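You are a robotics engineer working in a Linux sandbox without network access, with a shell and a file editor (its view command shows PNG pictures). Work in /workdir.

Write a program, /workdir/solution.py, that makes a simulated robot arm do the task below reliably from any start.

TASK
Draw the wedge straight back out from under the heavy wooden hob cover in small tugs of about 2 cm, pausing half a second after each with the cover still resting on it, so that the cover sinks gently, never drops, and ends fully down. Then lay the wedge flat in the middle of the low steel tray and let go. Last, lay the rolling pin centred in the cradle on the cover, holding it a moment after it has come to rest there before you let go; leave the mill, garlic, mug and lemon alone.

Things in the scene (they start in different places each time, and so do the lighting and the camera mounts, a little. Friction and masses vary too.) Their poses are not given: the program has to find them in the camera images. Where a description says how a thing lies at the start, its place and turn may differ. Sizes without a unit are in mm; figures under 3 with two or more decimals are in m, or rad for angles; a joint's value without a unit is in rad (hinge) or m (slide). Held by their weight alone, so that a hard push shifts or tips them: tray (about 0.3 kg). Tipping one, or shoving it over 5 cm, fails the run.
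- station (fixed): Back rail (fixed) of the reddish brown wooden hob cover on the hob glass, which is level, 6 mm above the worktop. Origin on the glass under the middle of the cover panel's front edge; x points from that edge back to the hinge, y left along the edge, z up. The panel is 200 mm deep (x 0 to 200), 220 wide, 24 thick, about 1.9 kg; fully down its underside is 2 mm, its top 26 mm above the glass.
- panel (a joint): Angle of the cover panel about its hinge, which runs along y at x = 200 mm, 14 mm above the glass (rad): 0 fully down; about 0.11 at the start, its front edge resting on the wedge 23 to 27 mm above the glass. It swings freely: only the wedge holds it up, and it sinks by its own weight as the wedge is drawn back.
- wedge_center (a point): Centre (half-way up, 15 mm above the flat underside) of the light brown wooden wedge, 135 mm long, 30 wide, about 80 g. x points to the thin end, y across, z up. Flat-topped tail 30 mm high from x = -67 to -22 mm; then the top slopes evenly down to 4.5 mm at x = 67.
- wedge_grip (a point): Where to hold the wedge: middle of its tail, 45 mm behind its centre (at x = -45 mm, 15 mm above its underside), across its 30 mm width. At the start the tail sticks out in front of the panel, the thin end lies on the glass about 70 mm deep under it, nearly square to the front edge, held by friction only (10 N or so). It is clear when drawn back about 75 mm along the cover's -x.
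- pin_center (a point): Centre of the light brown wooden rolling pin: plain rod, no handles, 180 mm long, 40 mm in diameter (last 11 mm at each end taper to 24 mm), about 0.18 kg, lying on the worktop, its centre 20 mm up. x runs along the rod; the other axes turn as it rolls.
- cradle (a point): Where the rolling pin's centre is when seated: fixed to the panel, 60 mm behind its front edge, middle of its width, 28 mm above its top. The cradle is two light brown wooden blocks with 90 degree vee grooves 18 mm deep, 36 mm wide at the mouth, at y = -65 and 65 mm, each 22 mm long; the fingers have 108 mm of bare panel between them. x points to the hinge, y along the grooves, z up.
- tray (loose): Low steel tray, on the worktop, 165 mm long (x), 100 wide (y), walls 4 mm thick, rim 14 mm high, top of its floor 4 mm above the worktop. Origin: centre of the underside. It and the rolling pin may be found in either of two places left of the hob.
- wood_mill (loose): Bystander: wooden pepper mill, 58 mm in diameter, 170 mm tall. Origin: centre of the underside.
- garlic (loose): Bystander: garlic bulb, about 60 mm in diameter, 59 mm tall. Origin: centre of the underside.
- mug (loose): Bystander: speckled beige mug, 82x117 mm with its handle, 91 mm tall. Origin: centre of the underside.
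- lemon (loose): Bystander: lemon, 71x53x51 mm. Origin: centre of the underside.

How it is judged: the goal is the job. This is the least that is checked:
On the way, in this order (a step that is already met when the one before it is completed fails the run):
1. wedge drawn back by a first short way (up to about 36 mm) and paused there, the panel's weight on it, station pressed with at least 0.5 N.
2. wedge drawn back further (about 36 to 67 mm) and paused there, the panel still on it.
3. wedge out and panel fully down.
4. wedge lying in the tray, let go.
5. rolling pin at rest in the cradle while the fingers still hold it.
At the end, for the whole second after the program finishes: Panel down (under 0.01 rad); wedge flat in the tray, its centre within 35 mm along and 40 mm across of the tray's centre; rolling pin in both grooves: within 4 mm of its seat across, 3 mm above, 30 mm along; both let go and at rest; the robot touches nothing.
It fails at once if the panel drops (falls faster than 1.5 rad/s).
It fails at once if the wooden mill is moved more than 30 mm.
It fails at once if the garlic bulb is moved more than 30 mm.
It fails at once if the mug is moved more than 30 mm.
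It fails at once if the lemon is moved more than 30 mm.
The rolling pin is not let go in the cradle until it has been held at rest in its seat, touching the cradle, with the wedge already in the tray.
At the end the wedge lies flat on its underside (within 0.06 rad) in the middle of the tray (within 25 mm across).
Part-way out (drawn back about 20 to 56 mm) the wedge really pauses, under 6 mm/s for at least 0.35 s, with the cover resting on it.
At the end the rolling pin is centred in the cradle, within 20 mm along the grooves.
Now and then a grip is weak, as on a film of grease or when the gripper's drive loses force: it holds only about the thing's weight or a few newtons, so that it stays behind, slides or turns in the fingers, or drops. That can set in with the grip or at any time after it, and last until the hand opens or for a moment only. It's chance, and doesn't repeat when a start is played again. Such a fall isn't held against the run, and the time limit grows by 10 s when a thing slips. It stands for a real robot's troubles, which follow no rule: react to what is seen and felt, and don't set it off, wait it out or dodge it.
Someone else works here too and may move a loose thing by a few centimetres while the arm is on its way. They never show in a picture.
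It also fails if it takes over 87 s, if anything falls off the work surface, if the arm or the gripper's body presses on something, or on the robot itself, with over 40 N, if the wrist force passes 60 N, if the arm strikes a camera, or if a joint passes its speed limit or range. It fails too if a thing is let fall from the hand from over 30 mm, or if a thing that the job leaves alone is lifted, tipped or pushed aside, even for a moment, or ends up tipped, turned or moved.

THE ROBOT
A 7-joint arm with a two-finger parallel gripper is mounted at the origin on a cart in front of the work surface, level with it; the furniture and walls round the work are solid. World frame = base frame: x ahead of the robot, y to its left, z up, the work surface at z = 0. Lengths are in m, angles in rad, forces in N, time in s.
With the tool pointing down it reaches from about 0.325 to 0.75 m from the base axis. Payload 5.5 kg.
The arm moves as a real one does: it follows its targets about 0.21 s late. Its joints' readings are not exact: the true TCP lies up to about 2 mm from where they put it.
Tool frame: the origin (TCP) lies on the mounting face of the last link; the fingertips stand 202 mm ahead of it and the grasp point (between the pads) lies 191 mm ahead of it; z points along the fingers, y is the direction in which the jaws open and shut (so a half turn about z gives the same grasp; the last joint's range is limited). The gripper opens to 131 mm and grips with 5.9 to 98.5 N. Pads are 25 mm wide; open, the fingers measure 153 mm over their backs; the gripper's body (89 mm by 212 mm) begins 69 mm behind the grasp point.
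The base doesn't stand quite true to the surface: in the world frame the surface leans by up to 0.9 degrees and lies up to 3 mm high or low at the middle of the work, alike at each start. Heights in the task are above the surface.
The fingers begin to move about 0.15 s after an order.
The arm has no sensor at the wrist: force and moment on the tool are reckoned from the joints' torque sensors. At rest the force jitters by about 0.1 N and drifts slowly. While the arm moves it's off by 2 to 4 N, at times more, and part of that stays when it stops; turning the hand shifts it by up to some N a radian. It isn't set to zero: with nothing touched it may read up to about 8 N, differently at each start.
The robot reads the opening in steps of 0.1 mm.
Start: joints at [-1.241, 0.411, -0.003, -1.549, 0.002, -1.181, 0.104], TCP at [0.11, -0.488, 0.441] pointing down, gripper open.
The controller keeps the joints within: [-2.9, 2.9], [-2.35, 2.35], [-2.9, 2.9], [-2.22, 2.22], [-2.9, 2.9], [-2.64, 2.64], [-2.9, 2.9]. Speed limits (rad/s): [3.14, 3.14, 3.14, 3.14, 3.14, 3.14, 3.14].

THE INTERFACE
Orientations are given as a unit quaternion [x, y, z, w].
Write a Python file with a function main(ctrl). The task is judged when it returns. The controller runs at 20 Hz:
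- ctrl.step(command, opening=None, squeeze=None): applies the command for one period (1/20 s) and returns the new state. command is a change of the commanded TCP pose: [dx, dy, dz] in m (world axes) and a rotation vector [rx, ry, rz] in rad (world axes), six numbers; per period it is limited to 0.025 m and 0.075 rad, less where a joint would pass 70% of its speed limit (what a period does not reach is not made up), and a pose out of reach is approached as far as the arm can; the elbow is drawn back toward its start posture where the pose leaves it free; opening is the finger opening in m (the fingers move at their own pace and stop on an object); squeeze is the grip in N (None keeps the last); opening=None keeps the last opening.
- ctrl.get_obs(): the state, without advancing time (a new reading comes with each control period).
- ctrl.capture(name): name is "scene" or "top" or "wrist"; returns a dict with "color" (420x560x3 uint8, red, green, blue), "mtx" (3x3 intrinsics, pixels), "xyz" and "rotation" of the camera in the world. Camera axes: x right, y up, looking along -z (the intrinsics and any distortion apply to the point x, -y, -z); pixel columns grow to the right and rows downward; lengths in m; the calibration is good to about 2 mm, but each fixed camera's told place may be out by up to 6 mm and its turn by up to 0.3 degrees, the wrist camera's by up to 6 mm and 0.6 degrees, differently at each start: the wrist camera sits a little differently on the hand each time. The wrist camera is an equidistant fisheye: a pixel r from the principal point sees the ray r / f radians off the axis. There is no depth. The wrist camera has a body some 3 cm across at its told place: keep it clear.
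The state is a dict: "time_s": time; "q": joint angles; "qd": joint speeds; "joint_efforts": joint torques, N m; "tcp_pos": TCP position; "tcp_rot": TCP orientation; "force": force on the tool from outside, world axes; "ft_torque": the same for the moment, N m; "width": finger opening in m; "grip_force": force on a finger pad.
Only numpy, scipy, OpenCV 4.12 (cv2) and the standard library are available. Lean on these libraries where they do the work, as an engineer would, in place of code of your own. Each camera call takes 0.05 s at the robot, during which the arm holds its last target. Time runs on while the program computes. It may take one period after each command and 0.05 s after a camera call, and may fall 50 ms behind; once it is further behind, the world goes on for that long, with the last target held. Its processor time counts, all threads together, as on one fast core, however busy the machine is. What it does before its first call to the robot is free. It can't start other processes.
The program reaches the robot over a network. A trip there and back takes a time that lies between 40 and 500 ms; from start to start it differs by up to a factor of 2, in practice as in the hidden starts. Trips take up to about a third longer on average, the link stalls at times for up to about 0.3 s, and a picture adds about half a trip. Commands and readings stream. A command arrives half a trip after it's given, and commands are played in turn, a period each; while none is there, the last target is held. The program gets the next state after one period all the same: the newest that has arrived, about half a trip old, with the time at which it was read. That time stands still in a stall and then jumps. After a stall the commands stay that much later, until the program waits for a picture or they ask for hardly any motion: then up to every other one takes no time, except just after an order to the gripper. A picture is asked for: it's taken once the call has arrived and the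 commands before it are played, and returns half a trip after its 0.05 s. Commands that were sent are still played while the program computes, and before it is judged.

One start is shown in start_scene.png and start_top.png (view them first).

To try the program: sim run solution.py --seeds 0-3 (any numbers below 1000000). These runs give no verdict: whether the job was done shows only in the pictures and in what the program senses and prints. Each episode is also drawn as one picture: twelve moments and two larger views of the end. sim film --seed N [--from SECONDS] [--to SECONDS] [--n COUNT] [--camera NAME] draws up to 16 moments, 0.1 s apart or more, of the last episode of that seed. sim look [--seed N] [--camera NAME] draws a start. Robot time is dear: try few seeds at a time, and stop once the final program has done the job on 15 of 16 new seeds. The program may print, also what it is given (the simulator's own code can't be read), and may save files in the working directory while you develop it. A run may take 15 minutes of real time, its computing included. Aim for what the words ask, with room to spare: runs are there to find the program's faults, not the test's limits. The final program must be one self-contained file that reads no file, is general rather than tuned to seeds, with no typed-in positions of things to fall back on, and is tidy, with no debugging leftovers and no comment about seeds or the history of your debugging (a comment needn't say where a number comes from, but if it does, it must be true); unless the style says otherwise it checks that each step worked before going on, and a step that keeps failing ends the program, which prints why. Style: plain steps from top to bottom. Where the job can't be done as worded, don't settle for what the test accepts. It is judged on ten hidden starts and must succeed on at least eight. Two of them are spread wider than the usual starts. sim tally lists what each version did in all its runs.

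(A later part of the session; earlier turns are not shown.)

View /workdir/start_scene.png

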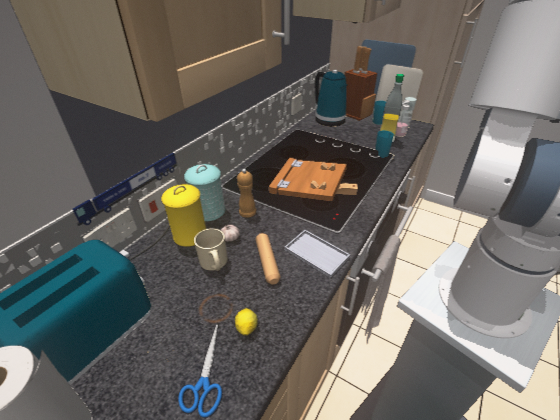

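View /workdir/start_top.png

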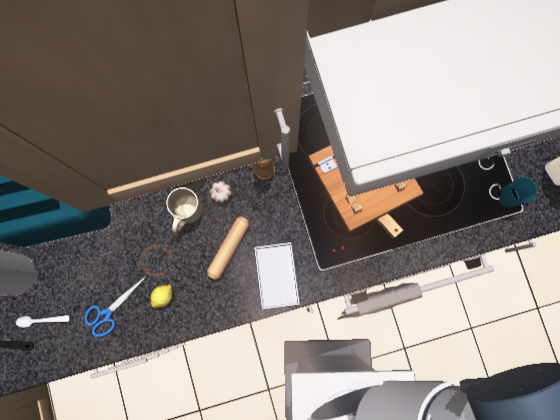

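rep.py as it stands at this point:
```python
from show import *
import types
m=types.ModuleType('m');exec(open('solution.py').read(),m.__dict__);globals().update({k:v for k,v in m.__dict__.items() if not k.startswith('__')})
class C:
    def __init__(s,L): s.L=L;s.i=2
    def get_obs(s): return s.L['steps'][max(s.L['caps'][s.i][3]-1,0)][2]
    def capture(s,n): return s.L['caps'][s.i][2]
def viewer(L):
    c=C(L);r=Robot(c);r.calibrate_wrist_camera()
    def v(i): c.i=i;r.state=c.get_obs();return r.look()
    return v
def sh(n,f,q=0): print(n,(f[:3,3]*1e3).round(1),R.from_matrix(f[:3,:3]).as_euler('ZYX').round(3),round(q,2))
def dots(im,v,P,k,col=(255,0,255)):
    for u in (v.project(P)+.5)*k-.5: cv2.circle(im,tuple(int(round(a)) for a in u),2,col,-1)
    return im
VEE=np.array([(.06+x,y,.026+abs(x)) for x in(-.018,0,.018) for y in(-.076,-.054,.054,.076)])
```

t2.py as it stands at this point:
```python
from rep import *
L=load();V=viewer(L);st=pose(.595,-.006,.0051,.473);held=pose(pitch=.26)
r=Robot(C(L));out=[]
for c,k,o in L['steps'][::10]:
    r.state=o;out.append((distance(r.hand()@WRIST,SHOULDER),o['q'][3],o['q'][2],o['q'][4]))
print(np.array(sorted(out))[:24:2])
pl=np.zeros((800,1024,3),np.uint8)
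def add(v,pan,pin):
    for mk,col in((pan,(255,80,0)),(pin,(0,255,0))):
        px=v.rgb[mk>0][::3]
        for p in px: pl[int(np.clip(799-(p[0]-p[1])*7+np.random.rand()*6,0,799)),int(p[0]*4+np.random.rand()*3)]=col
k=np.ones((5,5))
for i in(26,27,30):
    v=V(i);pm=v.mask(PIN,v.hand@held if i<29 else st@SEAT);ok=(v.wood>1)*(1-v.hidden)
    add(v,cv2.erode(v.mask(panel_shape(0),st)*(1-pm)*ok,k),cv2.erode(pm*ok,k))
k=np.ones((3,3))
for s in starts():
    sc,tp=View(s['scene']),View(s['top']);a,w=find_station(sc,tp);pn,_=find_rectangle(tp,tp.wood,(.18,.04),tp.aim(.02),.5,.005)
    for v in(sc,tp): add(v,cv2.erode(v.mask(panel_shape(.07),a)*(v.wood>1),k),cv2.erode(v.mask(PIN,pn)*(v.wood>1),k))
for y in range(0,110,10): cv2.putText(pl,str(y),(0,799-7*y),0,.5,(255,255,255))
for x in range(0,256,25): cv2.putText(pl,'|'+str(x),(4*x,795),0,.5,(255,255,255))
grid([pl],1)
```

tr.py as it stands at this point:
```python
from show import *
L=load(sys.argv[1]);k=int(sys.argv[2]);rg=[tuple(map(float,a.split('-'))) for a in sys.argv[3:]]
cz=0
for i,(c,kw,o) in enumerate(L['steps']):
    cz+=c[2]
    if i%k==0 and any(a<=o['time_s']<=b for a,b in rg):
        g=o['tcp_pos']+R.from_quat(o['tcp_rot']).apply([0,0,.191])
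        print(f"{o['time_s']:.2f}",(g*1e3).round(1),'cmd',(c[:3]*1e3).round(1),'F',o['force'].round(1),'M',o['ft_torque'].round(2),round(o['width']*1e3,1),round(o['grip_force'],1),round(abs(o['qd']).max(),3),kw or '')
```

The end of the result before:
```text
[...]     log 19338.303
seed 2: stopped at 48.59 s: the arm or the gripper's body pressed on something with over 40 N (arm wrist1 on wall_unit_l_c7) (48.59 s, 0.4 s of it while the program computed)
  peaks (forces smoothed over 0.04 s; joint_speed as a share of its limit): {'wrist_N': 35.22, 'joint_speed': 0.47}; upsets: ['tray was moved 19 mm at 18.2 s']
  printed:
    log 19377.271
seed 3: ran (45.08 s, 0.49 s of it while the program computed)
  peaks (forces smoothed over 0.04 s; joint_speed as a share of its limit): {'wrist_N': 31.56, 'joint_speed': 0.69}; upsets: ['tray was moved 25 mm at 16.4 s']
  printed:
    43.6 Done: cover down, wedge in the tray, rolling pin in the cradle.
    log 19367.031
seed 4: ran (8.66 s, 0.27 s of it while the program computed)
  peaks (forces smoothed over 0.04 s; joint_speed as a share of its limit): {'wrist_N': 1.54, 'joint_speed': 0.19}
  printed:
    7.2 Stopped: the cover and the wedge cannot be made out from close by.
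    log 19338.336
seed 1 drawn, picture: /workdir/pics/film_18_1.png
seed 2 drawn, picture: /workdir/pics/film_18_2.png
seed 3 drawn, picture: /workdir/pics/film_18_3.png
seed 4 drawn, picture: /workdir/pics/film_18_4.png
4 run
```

```bash
cd /workdir; python3 show.py 19338.303 | tail -22;python3 show.py 19338.336 | tail -12; cp m.png m2.png;  python3 show.py 19367 15 99| grep -v bare; python3 show.py 19377 25 99
```

View /workdir/m.png

View /workdir/m2.png

```text
0.00 c1 find_rectangle: [668.4, 62.5, 35.0] [0.663, 0.0, 0.0] | 0.659
0.00 c1 fit_outline: [575.8, 0.3, 6.0] [0.55, 0.0, 0.0] | 0.657
0.00 c1 fit_outline: [571.3, 3.7, 6.0] [0.546, 0.0, 0.0] | 0.432
0.00 c1 find_rectangle: [349.3, 440.5, 7.0] [-0.105, 0.0, 0.0] | 0.870
0.00 c1 find_rectangle: [458.5, 291.5, 20.0] [-0.07, 0.0, 0.0] | 0.896
0.00 c2 fit_outline: [143.1, -561.3, 423.3] [-2.918, 0.002, -0.274] | 0.726
3.73 c3 fit_outline: [576.2, -9.1, 17.0] [0.555, 0.0, 0.0] | 0.376
5.23 c4 fit_outline: [575.8, -9.5, 16.8] [0.555, 0.0, 0.0] | 0.353
6.23 c5 fit_outline: [575.3, -5.1, 6.6] [0.555, 0.0, 0.0] | 0.365
7.33 c6 fit_outline: [575.2, -4.3, 5.1] [0.549, 0.0, 0.0] | 0.475
7.33 PRINT Stopped: the cover and the wedge cannot be made out from close by.
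clear 0.127 at 3.9833 qmin [-1.24  0.21 -0.   -2.14  0.   -1.18 -0.92] qmax [-0.19  0.47  0.3  -1.55  0.28 -0.46  0.1 ]
0.00 c1 find_rectangle: [676.1, -20.5, 35.0] [0.489, 0.0, 0.0] | 0.739
0.00 c1 fit_outline: [573.0, -67.2, 6.0] [0.377, 0.0, 0.0] | 0.653
0.00 c1 fit_outline: [564.9, -64.4, 6.0] [0.371, 0.0, 0.0] | 0.501
0.00 c1 find_rectangle: [412.7, 470.4, 7.0] [-0.035, 0.0, 0.0] | 0.874
0.00 c1 find_rectangle: [396.6, 276.4, 20.0] [0.279, 0.0, 0.0] | 0.932
0.00 c2 fit_outline: [140.4, -565.5, 417.9] [-2.914, 0.001, -0.274] | 0.913
3.50 c3 fit_outline: [570.7, -66.4, 5.3] [0.377, 0.0, 0.0] | 0.407
4.86 c4 fit_outline: [571.0, -66.5, 5.2] [0.377, 0.0, 0.0] | 0.413
6.06 c5 fit_outline: [571.1, -66.6, 5.3] [0.377, 0.0, 0.0] | 0.419
7.17 c6 fit_outline: [570.5, -68.7, 9.3] [0.377, 0.0, 0.0] | 0.402
7.17 PRINT Stopped: the cover and the wedge cannot be made out from close by.
clear 0.172 at 3.45 qmin [-1.24  0.23 -0.   -2.12  0.   -1.18 -0.84] qmax [-0.29  0.46  0.27 -1.55  0.27 -0.44  0.1 ]
19.45 c17 find_rectangle: [433.8, 286.4, 7.0] [-0.035, 0.0, 0.0] | 0.461
19.45 c17 fit_outline: [424.8, 283.6, -0.0] [-0.034, 0.0, 0.0] | 0.965
19.45 c17 measure_tray: [424.8, 283.6, -0.0] [-0.034, 0.0, 0.0]
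21.18 c18 find_rectangle: [431.3, 283.1, 7.0] [0.035, 0.0, 0.0] | 0.541
21.18 c18 fit_outline: [424.4, 283.2, 0.3] [-0.036, 0.0, 0.0] | 0.985
21.18 c18 measure_tray: [424.4, 283.2, 0.3] [-0.036, 0.0, 0.0]
24.24 c18 lower_wedge: [424.4, 283.2, 0.3] [-0.036, 0.0, 0.0]
25.13 c19 find_rectangle: [420.9, 283.2, 15.1] [0.0, 0.0, 0.0] | 0.968
25.13 c19 fit_outline: [424.2, 283.1, 19.8] [-0.035, 0.0, 0.0] | 1.000
25.13 c19 locate: [424.2, 283.1, 19.8] [-0.035, 0.0, 0.0]
25.13 c20 find_rectangle: [427.4, 282.7, 7.3] [0.0, 0.0, 0.0] | 0.630
25.13 c20 fit_outline: [423.9, 283.6, 0.7] [-0.035, 0.0, 0.0] | 1.000
25.13 c20 measure_tray: [423.9, 283.6, 0.7] [-0.035, 0.0, 0.0]
26.82 c21 find_rectangle: [379.4, 425.8, 20.0] [-0.07, 0.0, 0.0] | 0.874
26.82 c21 fit_outline: [377.5, 425.5, 22.4] [-0.064, 0.0, 0.0] | 1.000
26.82 c21 locate: [377.5, 425.5, 22.4] [-0.064, 0.0, 0.0]
27.98 c22 fit_outline: [377.2, 425.2, 22.4] [-0.066, 0.0, 0.0] | 1.000
29.90 c22 close_on: True
29.90 c22 pick_up: [0.7, 0.0, -0.2] [0.0, 0.26, 0.0]
30.59 c23 fit_outline: [377.5, 424.4, 76.1] [-0.068, -0.001, -0.001] | 1.000
30.59 c23 pin_sits_firm: True
33.62 c24 fit_outline: [472.2, -58.8, 92.8] [1.958, 0.008, -0.007] | 1.000
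33.62 c24 pin_sits_firm: True
34.88 c25 fit_outline: [589.4, -5.7, 89.6] [1.992, -0.008, -0.155] | 0.907
34.88 c25 pin_sits_firm: True
36.40 c26 fit_outline: [551.0, -44.2, 4.4] [0.475, 0.0, 0.0] | 0.972
41.62 c27 RELEASE [604.7, -18.0, 60.4] [2.091, -0.255, -0.178]
42.11 dF [-0.5331  0.7878  7.9279]
42.67 c28 lower_pin: True
43.57 c29 find_rectangle: [604.3, -16.3, 58.4] [-1.082, 0.0, 0.0] | 0.366
43.57 c29 fit_outline: [604.6, -16.9, 60.5] [2.046, 0.0, 0.0] | 0.988
43.57 c29 locate: [604.6, -16.9, 60.5] [2.046, 0.0, 0.0]
43.57 PRINT Done: cover down, wedge in the tray, rolling pin in the cradle.
clear 0.093 at 43.5667 qmin [-1.24  0.22 -0.54 -2.2  -0.17 -1.25 -2.27] qmax [ 1.45  0.89  0.52 -1.21  0.45 -0.3   1.25]
25.64 c18 lower_wedge: [476.2, 289.4, 0.7] [-0.034, 0.0, 0.0]
26.74 c19 find_rectangle: [472.7, 289.4, 15.4] [0.0, 0.0, 0.0] | 0.967
26.74 c19 fit_outline: [476.5, 289.7, 20.0] [-0.034, 0.0, 0.0] | 1.000
26.74 c19 locate: [476.5, 289.7, 20.0] [-0.034, 0.0, 0.0]
26.74 c20 find_rectangle: [479.2, 288.9, 7.7] [0.0, 0.0, 0.0] | 0.562
26.74 c20 fit_outline: [476.2, 290.0, 0.9] [-0.034, 0.0, 0.0] | 0.995
26.74 c20 measure_tray: [476.2, 290.0, 0.9] [-0.034, 0.0, 0.0]
28.79 c21 find_rectangle: [409.8, 444.3, 20.0] [0.698, 0.0, 0.0] | 0.853
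28.79 c21 fit_outline: [405.9, 440.9, 22.7] [0.694, 0.0, 0.0] | 0.986
28.79 c21 locate: [405.9, 440.9, 22.7] [0.694, 0.0, 0.0]
30.20 c22 fit_outline: [405.8, 440.4, 22.7] [0.694, 0.0, 0.0] | 0.974
32.76 c22 close_on: True
32.76 c22 pick_up: [0.3, 0.0, -0.4] [0.0, 0.26, 0.0]
33.45 c23 fit_outline: [405.3, 441.2, 76.1] [0.691, -0.002, 0.001] | 0.944
33.45 c23 pin_sits_firm: True
36.70 c24 fit_outline: [468.7, -65.8, 93.0] [1.924, 0.005, -0.007] | 0.972
36.70 c24 pin_sits_firm: True
38.10 c25 fit_outline: [591.2, -24.5, 88.6] [1.941, -0.002, -0.156] | 1.000
38.10 c25 pin_sits_firm: True
38.81 c26 fit_outline: [548.7, -43.6, 4.8] [0.378, 0.0, 0.0] | 0.992
44.96 c27 RELEASE [604.4, -21.9, 60.6] [1.993, -0.256, -0.178]
45.45 dF [-0.1053  0.1959  9.6253]
46.08 c28 lower_pin: True
46.88 c29 find_rectangle: [605.5, -23.9, 58.8] [-1.187, 0.0, 0.0] | 0.247
46.88 c29 find_rectangle: [646.5, 235.6, 58.8] [1.187, 0.0, 0.0] | 0.451
47.47 c30 find_rectangle: [598.5, -6.4, 58.8] [-1.187, 0.0, 0.0] | 0.248
47.47 c31 find_rectangle: [621.5, 230.6, 58.8] [-0.628, 0.0, 0.0] | 0.557
clear 0.027 at 48.45 qmin [-1.24  0.21 -0.4  -2.15 -0.12 -1.33 -2.2 ] qmax [ 1.1   0.9   0.37 -1.07  0.35 -0.34  0.89]
```

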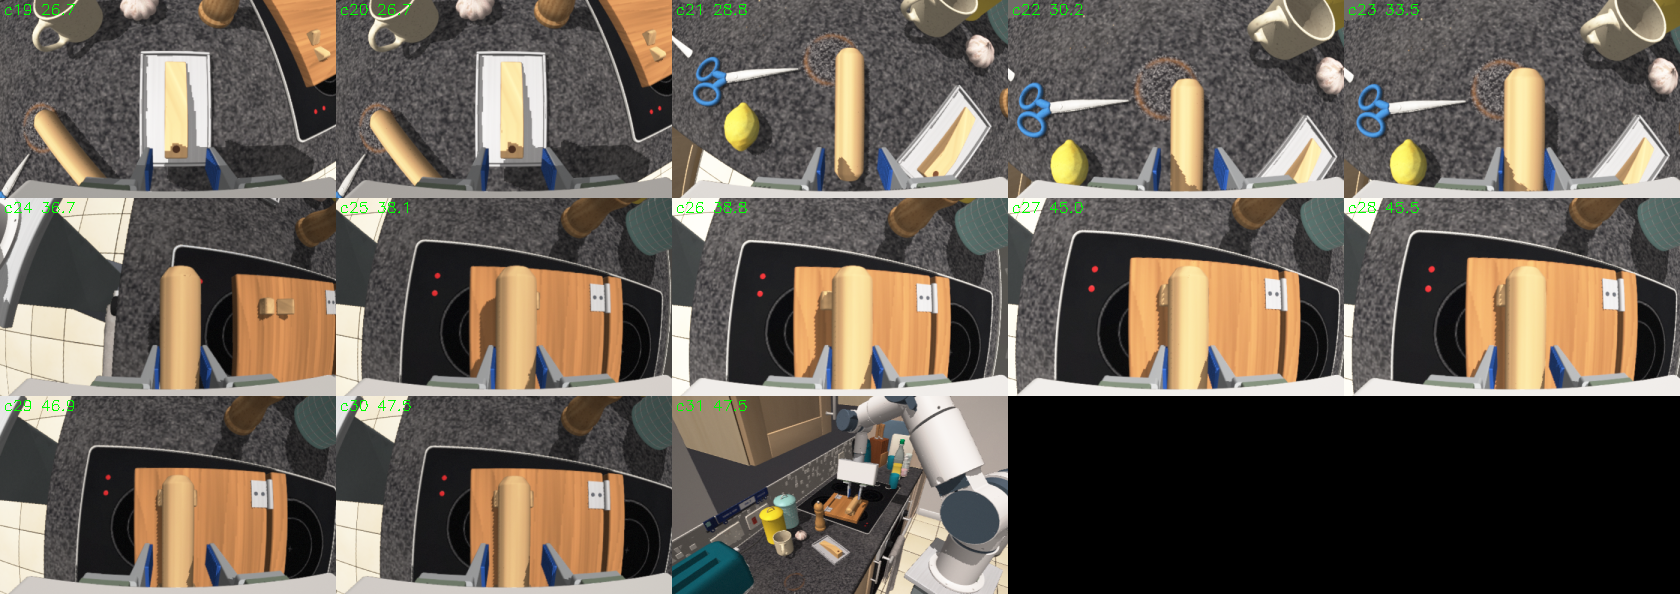

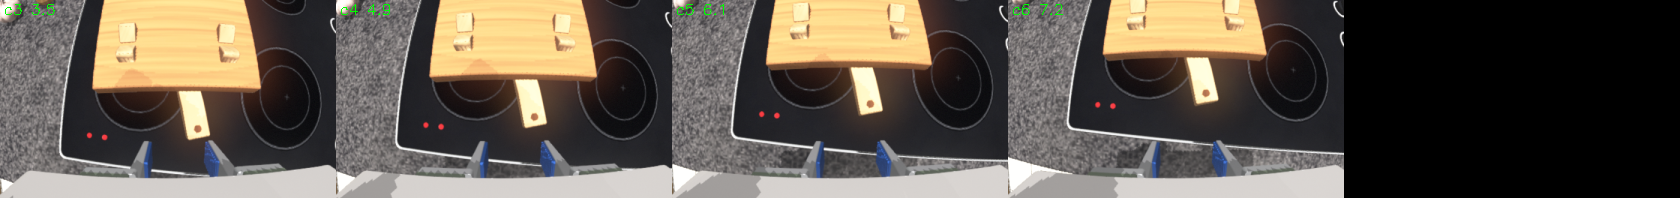

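```bash
cd /workdir; cat > t2.py <<'E'
from rep import *
ims=[]
def cm(a): return cv2.applyColorMap((np.clip(a/5,0,1)*255).astype(np.uint8),cv2.COLORMAP_JET)[...,::-1]
for k,i in(('19338.303',3),('19338.336',3)):
    v=viewer(load(k))(i);ims+=[v.rgb.astype(np.uint8),cm(v.wood),cm(5*(v.wood>1))]
    print(v.rgb[100,130:175:2].astype(int).tolist());print(v.rgb[190,270:380:3].astype(int).tolist())
v=viewer(load('19377'))(29);p=v.pale_wood(pose(.5487,-.0436,.0048,.378));ims+=[v.rgb.astype(np.uint8),cm(p),cm(np.where(v.hidden>0,2,5*(p>1)))]
v=viewer(load('19338.303'))(2);ims+=[v.rgb.astype(np.uint8),cm(v.pad),cm(5*(v.pad>1))]
grid([i[:330] for i in ims],3)
E
python3 t2.py; python3 tr.py 19367 4 6.5-17 21-24 37-42
```

View /workdir/m.png

```text
[[125, 115, 111], [119, 108, 105], [130, 120, 114], [154, 141, 135], [143, 130, 123], [123, 110, 106], [141, 127, 123], [141, 128, 122], [128, 114, 109], [132, 117, 111], [153, 136, 130], [150, 135, 127], [147, 130, 123], [155, 127, 117], [246, 174, 113], [253, 192, 124], [253, 192, 123], [252, 191, 122], [252, 191, 121], [252, 191, 121], [252, 190, 122], [252, 190, 122], [252, 189, 122]]
[[86, 56, 38], [91, 58, 39], [93, 59, 37], [99, 65, 41], [101, 65, 41], [107, 68, 42], [109, 71, 43], [114, 75, 45], [128, 87, 56], [214, 162, 109], [255, 253, 212], [255, 253, 213], [255, 253, 208], [255, 253, 206], [255, 253, 204], [255, 253, 207], [255, 252, 206], [255, 252, 203], [255, 253, 206], [255, 254, 222], [255, 254, 221], [255, 254, 212], [253, 231, 160], [139, 93, 57], [136, 91, 55], [144, 104, 77], [133, 90, 58], [129, 86, 53], [125, 82, 51], [122, 80, 49], [118, 78, 49], [114, 74, 47], [111, 73, 46], [108, 69, 45], [104, 68, 44], [144, 121, 112], [107, 78, 63]]
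[[32, 32, 38], [32, 33, 38], [34, 33, 38], [35, 34, 38], [36, 36, 40], [33, 33, 37], [36, 36, 40], [34, 33, 38], [35, 34, 39], [35, 35, 39], [33, 34, 38], [35, 33, 38], [34, 34, 36], [34, 30, 35], [239, 173, 111], [254, 219, 139], [254, 220, 140], [254, 220, 142], [254, 220, 140], [254, 220, 142], [254, 221, 143], [254, 220, 144], [254, 221, 144]]
[[47, 32, 25], [51, 33, 24], [52, 33, 25], [54, 37, 25], [57, 38, 27], [62, 42, 30], [65, 45, 35], [93, 81, 79], [92, 78, 75], [73, 53, 41], [77, 56, 45], [129, 98, 70], [251, 225, 164], [255, 245, 192], [255, 247, 196], [255, 248, 199], [255, 248, 199], [255, 248, 199], [255, 248, 201], [255, 249, 200], [255, 251, 208], [255, 254, 224], [255, 254, 220], [255, 253, 220], [254, 243, 188], [88, 64, 50], [85, 62, 50], [82, 61, 48], [81, 60, 47], [80, 59, 49], [77, 57, 46], [75, 56, 46], [74, 56, 48], [71, 53, 46], [67, 52, 45], [66, 50, 44], [65, 50, 45]]
6.63 [520.3 -78.9  24. ] cmd [-1.2 -0.6  0. ] F [ 2.9 -0.5  1.7] M [-0.29 -0.38 -0.21] 30.0 16.0 0.045 
6.83 [518.8 -79.4  23.9] cmd [-1.7 -0.8  0. ] F [1.6 1.8 3.4] M [ 0.31 -0.26  0.02] 30.0 16.0 0.08 
7.03 [515.9 -80.4  23.8] cmd [-1.2 -0.6  0. ] F [ 5.9  3.5 25.5] M [ 1.49 -2.25 -0.09] 30.0 16.0 0.104 
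7.23 [509.8 -83.3  23.8] cmd [-0.2 -0.1  0. ] F [ 5.9  3.2 25.7] M [ 1.63 -2.23 -0.08] 30.0 16.0 0.087 
7.42 [506.6 -85.   23.7] cmd [0. 0. 0.] F [ 5.3  3.4 24.9] M [ 1.64 -2.16 -0.05] 30.0 16.0 0.053 
7.63 [505.5 -86.   23.7] cmd [0. 0. 0.] F [ 4.8  4.8 24.9] M [ 1.97 -1.96  0.11] 30.0 16.0 0.032 
7.83 [504.3 -87.4  23.7] cmd [0. 0. 0.] F [ 4.4  4.5 22.6] M [ 1.82 -1.79  0.12] 30.0 16.0 0.03 
8.03 [503.1 -88.   23.7] cmd [0. 0. 0.] F [ 5.   2.  18.6] M [ 1.19 -1.77 -0.12] 30.0 16.0 0.028 
8.40 [501.4 -88.3  23.7] cmd [-1.  -0.5  0. ] F [ 3.5 -0.   7.3] M [ 0.29 -1.   -0.19] 30.0 16.0 0.019 
8.61 [500.5 -88.6  23.7] cmd [-1.6 -0.8  0. ] F [2.8 0.9 6.9] M [ 0.49 -0.79 -0.09] 30.0 16.0 0.062 
8.81 [498.5 -89.3  23.7] cmd [-1.4 -0.7  0. ] F [ 6.2  2.9 23.6] M [ 1.51 -2.23 -0.13] 30.0 16.0 0.09 
9.01 [492.2 -92.1  23.5] cmd [-0.5 -0.2  0. ] F [ 5.6  3.5 23.6] M [ 1.64 -2.15 -0.08] 30.0 16.0 0.086 
9.21 [487.9 -94.3  23.4] cmd [0. 0. 0.] F [ 4.9  3.3 22.5] M [ 1.55 -2.04 -0.06] 30.0 16.0 0.045 
9.41 [486.7 -95.   23.4] cmd [0. 0. 0.] F [ 4.3  4.6 22.2] M [ 1.8  -1.87  0.07] 30.0 16.0 0.031 
9.61 [485.7 -96.   23.4] cmd [0. 0. 0.] F [ 3.4  4.9 21.5] M [ 1.91 -1.66  0.17] 30.0 16.0 0.025 
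9.81 [484.8 -97.   23.4] cmd [0. 0. 0.] F [ 3.5  4.1 18.2] M [ 1.67 -1.51  0.13] 30.0 16.0 0.018 
10.12 [483.8 -97.5  23.4] cmd [-1.  -0.5  0. ] F [ 3.9  2.3 13.6] M [ 1.   -1.41 -0.06] 30.0 16.0 0.017 
10.32 [483.3 -97.8  23.4] cmd [-1.6 -0.8  0. ] F [ 3.4  2.1 12.6] M [ 0.98 -1.24 -0.11] 30.0 16.0 0.051 
10.53 [479.9 -98.8  23.3] cmd [-1.4 -0.7  0. ] F [ 5.   2.6 20.3] M [ 1.28 -1.95 -0.13] 30.0 16.0 0.121 
10.72 [ 473.  -101.7   23.2] cmd [-0.5 -0.2  0. ] F [ 4.6  3.  20.3] M [ 1.38 -1.95 -0.04] 30.0 16.0 0.082 
10.93 [ 468.7 -103.8   23.1] cmd [0. 0. 0.] F [ 4.1  3.  19.7] M [ 1.33 -1.83 -0.02] 30.0 16.0 0.045 
11.08 [ 467.9 -104.3   23.1] cmd [0. 0. 0.] F [ 4.6  3.5 19.3] M [ 1.41 -1.82 -0.  ] 30.0 16.0 0.026 
11.32 [ 467.1 -104.9   23.1] cmd [0. 0. 0.] F [ 3.3  4.  18.4] M [ 1.56 -1.61  0.12] 30.0 16.0 0.012 
11.53 [ 466.4 -105.6   23.1] cmd [0. 0. 0.] F [ 3.   4.2 17.2] M [ 1.55 -1.43  0.16] 30.0 16.0 0.018 
11.92 [ 465.4 -106.6   23.1] cmd [-0.2 -0.1  0. ] F [ 2.8  3.2 12.4] M [ 1.17 -1.14  0.09] 30.0 16.0 0.008 
12.12 [ 464.7 -107.1   23.1] cmd [-0.4 -0.2  0. ] F [2.5 2.3 9.1] M [ 0.81 -0.98  0.02] 30.0 16.0 0.018 
12.32 [ 463.4 -107.9   23.1] cmd [-0.6 -0.3  0. ] F [2.2 2.  7. ] M [ 0.74 -0.8   0.03] 30.0 16.0 0.021 
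12.53 [ 461.7 -109.2   23.1] cmd [-0.7 -0.3  0. ] F [0.9 2.2 4.1] M [ 0.63 -0.47  0.09] 30.0 16.0 0.023 
12.72 [ 459.3 -110.9   23. ] cmd [-0.7 -0.3  0. ] F [ 2.5  2.5 11. ] M [ 1.01 -1.06  0.04] 30.0 16.0 0.024 
12.93 [ 455.8 -112.9   22.6] cmd [-0.6 -0.3  0. ] F [ 1.3  1.3 12.5] M [ 0.7  -0.98  0.01] 30.0 16.0 0.026 
13.12 [ 452.5 -114.6   22.3] cmd [-0.5 -0.2  0. ] F [ 1.3  1.  11.5] M [ 0.55 -0.9   0.  ] 30.0 16.0 0.026 
13.32 [ 449.4 -115.9   22.3] cmd [-0.3 -0.1  0. ] F [ 1.1  1.5 10.3] M [ 0.58 -0.81  0.01] 30.0 16.0 0.019 
13.53 [ 447.2 -117.    22.2] cmd [-0.1 -0.   0. ] F [1.4 1.2 8.8] M [ 0.47 -0.7   0.  ] 30.0 16.0 0.016 
13.72 [ 446.1 -117.5   22.2] cmd [0. 0. 0.] F [1.3 1.4 8.9] M [ 0.47 -0.73 -0.  ] 30.0 16.0 0.01 
13.93 [ 445.7 -117.6   22.2] cmd [0. 0. 0.] F [1.3 1.  7.6] M [ 0.34 -0.63 -0.01] 30.0 16.0 0.008 
14.12 [ 445.3 -117.7   22.2] cmd [0. 0. 0.] F [1.2 0.7 6.7] M [ 0.23 -0.55 -0.02] 30.0 16.0 0.007 
14.32 [ 445.  -117.6   22.2] cmd [0. 0. 0.] F [0.9 0.5 5.9] M [ 0.14 -0.47 -0.03] 30.0 16.0 0.007 
14.76 [ 444.5 -117.5   22.3] cmd [0.  0.  4.2] F [0.7 0.2 5. ] M [ 0.06 -0.39 -0.02] 29.9 30.0 0.008 
14.96 [ 440.9 -115.5   27. ] cmd [0.  0.  7.4] F [-0.2  0.2 -2.3] M [-0.24  0.29  0.02] 29.9 30.0 0.178 
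15.16 [ 443.1 -116.3   52.2] cmd [0.  0.  4.2] F [ 0.1 -0.8 -0.7] M [-0.24  0.24 -0.03] 29.9 30.0 0.321 
15.47 [ 444.6 -116.9   82.6] cmd [-0.3  1.4  0. ] F [ 0.1 -0.9 -0.7] M [-0.24  0.26 -0.05] 29.9 30.0 0.078 
15.68 [ 444.2 -115.8   84.7] cmd [-1.8  9.6  0. ] F [ 0.3 -1.6 -1.1] M [-0.31  0.26 -0.07] 29.9 30.0 0.164 
15.87 [442.4 -97.1  85.7] cmd [-1.5  8.3  0. ] F [ 0.2 -1.6 -0.8] M [-0.28  0.27 -0.07] 29.9 30.0 0.542 
16.19 [435.6 -47.8  86.3] cmd [-0.2  1.4  0. ] F [-0.6 -0.1 -0.4] M [-0.1   0.31 -0.03] 29.9 30.0 0.269 
16.39 [433.5 -42.2  85.7] cmd [-0.5  9.5  0. ] F [-0.4 -1.9 -0.1] M [-0.26  0.27 -0.06] 29.9 30.0 0.249 
16.59 [431.8 -21.6  86.1] cmd [0.6 8.5 0. ] F [-1.5 -0.6 -1.9] M [-0.21  0.46  0.01] 29.9 30.0 0.722 
16.91 [434.4  26.4  87.2] cmd [0.  1.2 0. ] F [-1.   1.  -0.7] M [-0.01  0.35  0.03] 29.9 30.0 0.331 
21.18 [376.3 284.5  41.7] cmd [0. 0. 0.] F [-0.5  0.1 -1. ] M [0.05 0.36 0.02] 29.9 30.0 0.072 
21.54 [376.5 284.7  41.9] cmd [-0.1 -0.  -1.9] F [-0.5  0.2 -0.9] M [0.04 0.34 0.01] 29.9 30.0 0.034 
21.74 [376.8 285.9  39.8] cmd [-0.1 -0.  -1.5] F [-0.1  0.2 -0.4] M [0.04 0.33 0.01] 29.9 30.0 0.089 
21.94 [376.5 285.6  32.9] cmd [ 0.   0.  -0.3] F [-0.1  0.4 -0.1] M [0.03 0.3  0.01] 29.9 30.0 0.072 
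22.13 [376.1 284.7  28.8] cmd [ 0.   0.  -0.3] F [ 0.1  0.4 -0.5] M [0.05 0.31 0.01] 29.9 30.0 0.046 
22.34 [376.1 284.6  27.1] cmd [ 0.   0.  -0.3] F [ 0.2  0.6 -0.1] M [0.05 0.28 0.04] 29.9 30.0 0.042 
22.53 [376.  284.5  25.8] cmd [ 0.   0.  -0.3] F [ 0.2  0.3 -0.3] M [0.05 0.28 0.03] 29.9 30.0 0.039 
22.74 [376.  284.5  24.5] cmd [ 0.   0.  -0.3] F [0.3 0.4 0.1] M [0.04 0.28 0.03] 29.9 30.0 0.036 
22.93 [376.1 284.5  23.4] cmd [ 0.   0.  -0.3] F [-0.9  0.1  5.3] M [0.05 0.36 0.02] 29.9 30.0 0.036 
23.14 [376.9 284.7  23.3] cmd [0. 0. 0.] F [-2.9  0.9 16.6] M [0.27 0.36 0.07] 29.9 30.0 0.036 
23.34 [377.1 284.7  23.3] cmd [0. 0. 0.] F [-3.8  1.9 22.6] M [0.58 0.33 0.13] 29.9 30.0 0.032 
23.54 [377.4 284.5  23.3] cmd [0. 0. 0.] F [-5.7  2.2 31.2] M [0.68 0.36 0.16] 29.9 30.0 0.03 
23.74 [375.4 283.   21.4] cmd [0. 0. 0.] F [1.3 1.9 1. ] M [0.16 0.14 0.08] 51.9 0.0 0.031 
23.94 [375.6 283.6  22.5] cmd [0. 0. 6.] F [0.5 1.1 0.7] M [0.08 0.22 0.06] 54.9 0.0 0.031 
37.11 [603.6  -7.7  76.4] cmd [ 0.1 -0.3 -0.4] F [ 1.4 -1.2 -2.1] M [-0.55 -0.01 -0.06] 39.6 30.0 0.155 
37.32 [604.2 -15.7  69.3] cmd [0. 0. 0.] F [ 1.  -1.5 -1.4] M [-0.56  0.02 -0.05] 39.7 16.0 0.066 
37.52 [604.7 -19.9  68.7] cmd [0. 0. 0.] F [ 1.4 -1.5 -1.4] M [-0.55 -0.01 -0.08] 39.7 16.0 0.038 
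37.72 [604.7 -19.4  68.5] cmd [ 0.   0.  -0.3] F [ 1.1 -1.7 -1.6] M [-0.55  0.01 -0.04] 39.7 16.0 0.038 
37.92 [604.8 -18.   68.2] cmd [ 0.   0.  -0.3] F [ 0.8 -1.6 -1.7] M [-0.57  0.01 -0.03] 39.7 16.0 0.033 
38.12 [604.4 -17.5  67.1] cmd [ 0.   0.  -0.3] F [ 0.6 -1.6 -1.8] M [-0.57  0.02 -0.03] 39.7 16.0 0.03 
38.32 [604.1 -17.4  66. ] cmd [ 0.   0.  -0.3] F [ 0.7 -2.1 -1.6] M [-0.59  0.01 -0.02] 39.7 16.0 0.028 
38.52 [604.1 -17.3  64.8] cmd [ 0.   0.  -0.3] F [ 0.8 -2.2 -1.5] M [-0.6   0.01 -0.02] 39.7 16.0 0.024 
38.71 [604.4 -17.4  63.6] cmd [ 0.   0.  -0.3] F [ 0.9 -2.2 -1.6] M [-0.58  0.01 -0.04] 39.7 16.0 0.024 
38.92 [604.6 -17.4  62.4] cmd [ 0.   0.  -0.3] F [ 0.6 -2.1 -1.7] M [-0.59  0.02 -0.02] 39.7 16.0 0.022 
39.12 [604.6 -17.4  61.2] cmd [ 0.   0.  -0.3] F [ 0.6 -1.9 -1. ] M [-0.57  0.05 -0.04] 39.7 16.0 0.02 
39.32 [604.6 -17.5  60.5] cmd [0.  0.  1.7] F [-1.7 -2.3  6.4] M [-0.14  0.53 -0.05] 39.7 16.0 0.019 
39.51 [604.6 -17.6  60.4] cmd [-0.1 -0.   0. ] F [-3.4 -2.   8.9] M [0.05 0.91 0.04] 39.7 16.0 0.016 
39.72 [604.6 -17.6  60.4] cmd [-0.1 -0.  -0. ] F [-2.4 -1.8  4.9] M [-0.15  0.71 -0.04] 39.7 16.0 0.015 
39.92 [604.6 -17.7  60.5] cmd [-0.  -0.  -0.1] F [-1.1 -1.5  2.3] M [-0.28  0.44 -0.14] 39.7 16.0 0.017 
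40.11 [604.7 -17.9  60.6] cmd [-0.  -0.  -0.1] F [-0.2 -1.5  1.5] M [-0.35  0.23 -0.11] 39.7 16.0 0.013 
40.32 [604.7 -18.   60.4] cmd [-0. -0. -0.] F [-0.3 -1.3  5.3] M [-0.05  0.16 -0.22] 39.7 16.0 0.012 
40.51 [604.7 -18.   60.4] cmd [-0. -0. -0.] F [ 0.3 -1.7  7.1] M [ 0.09  0.07 -0.29] 39.7 16.0 0.012 
40.72 [604.7 -18.   60.4] cmd [0. 0. 0.] F [ 0.3 -1.4  7.8] M [ 0.16  0.07 -0.28] 39.7 16.0 0.011 
40.92 [604.7 -18.   60.4] cmd [0. 0. 0.] F [ 0.3 -1.4  8.1] M [ 0.19  0.06 -0.28] 39.7 16.0 0.009 
41.10 [604.7 -18.   60.4] cmd [0. 0. 0.] F [ 0.3 -1.5  8.1] M [ 0.18  0.07 -0.28] 39.7 16.0 0.009 
41.32 [604.7 -18.   60.4] cmd [0. 0. 0.] F [ 0.3 -1.3  8.1] M [ 0.2   0.06 -0.29] 39.7 16.0 0.008 
41.52 [604.7 -18.   60.4] cmd [0. 0. 0.] F [ 0.3 -1.5  8.2] M [ 0.19  0.06 -0.28] 39.7 16.0 0.008 
41.86 [604.7 -18.   60.4] cmd [0. 0. 0.] F [ 0.2 -1.6  8.2] M [ 0.18  0.07 -0.32] 39.6 30.0 0.003 
Traceback (most recent call last):
  File "/workdir/t2.py", line 9, in <module>
    grid([i[:330] for i in ims],3)
    ~~~~^^^^^^^^^^^^^^^^^^^^^^^^^^
TypeError: grid() missing 1 required positional argument: 'z'
```

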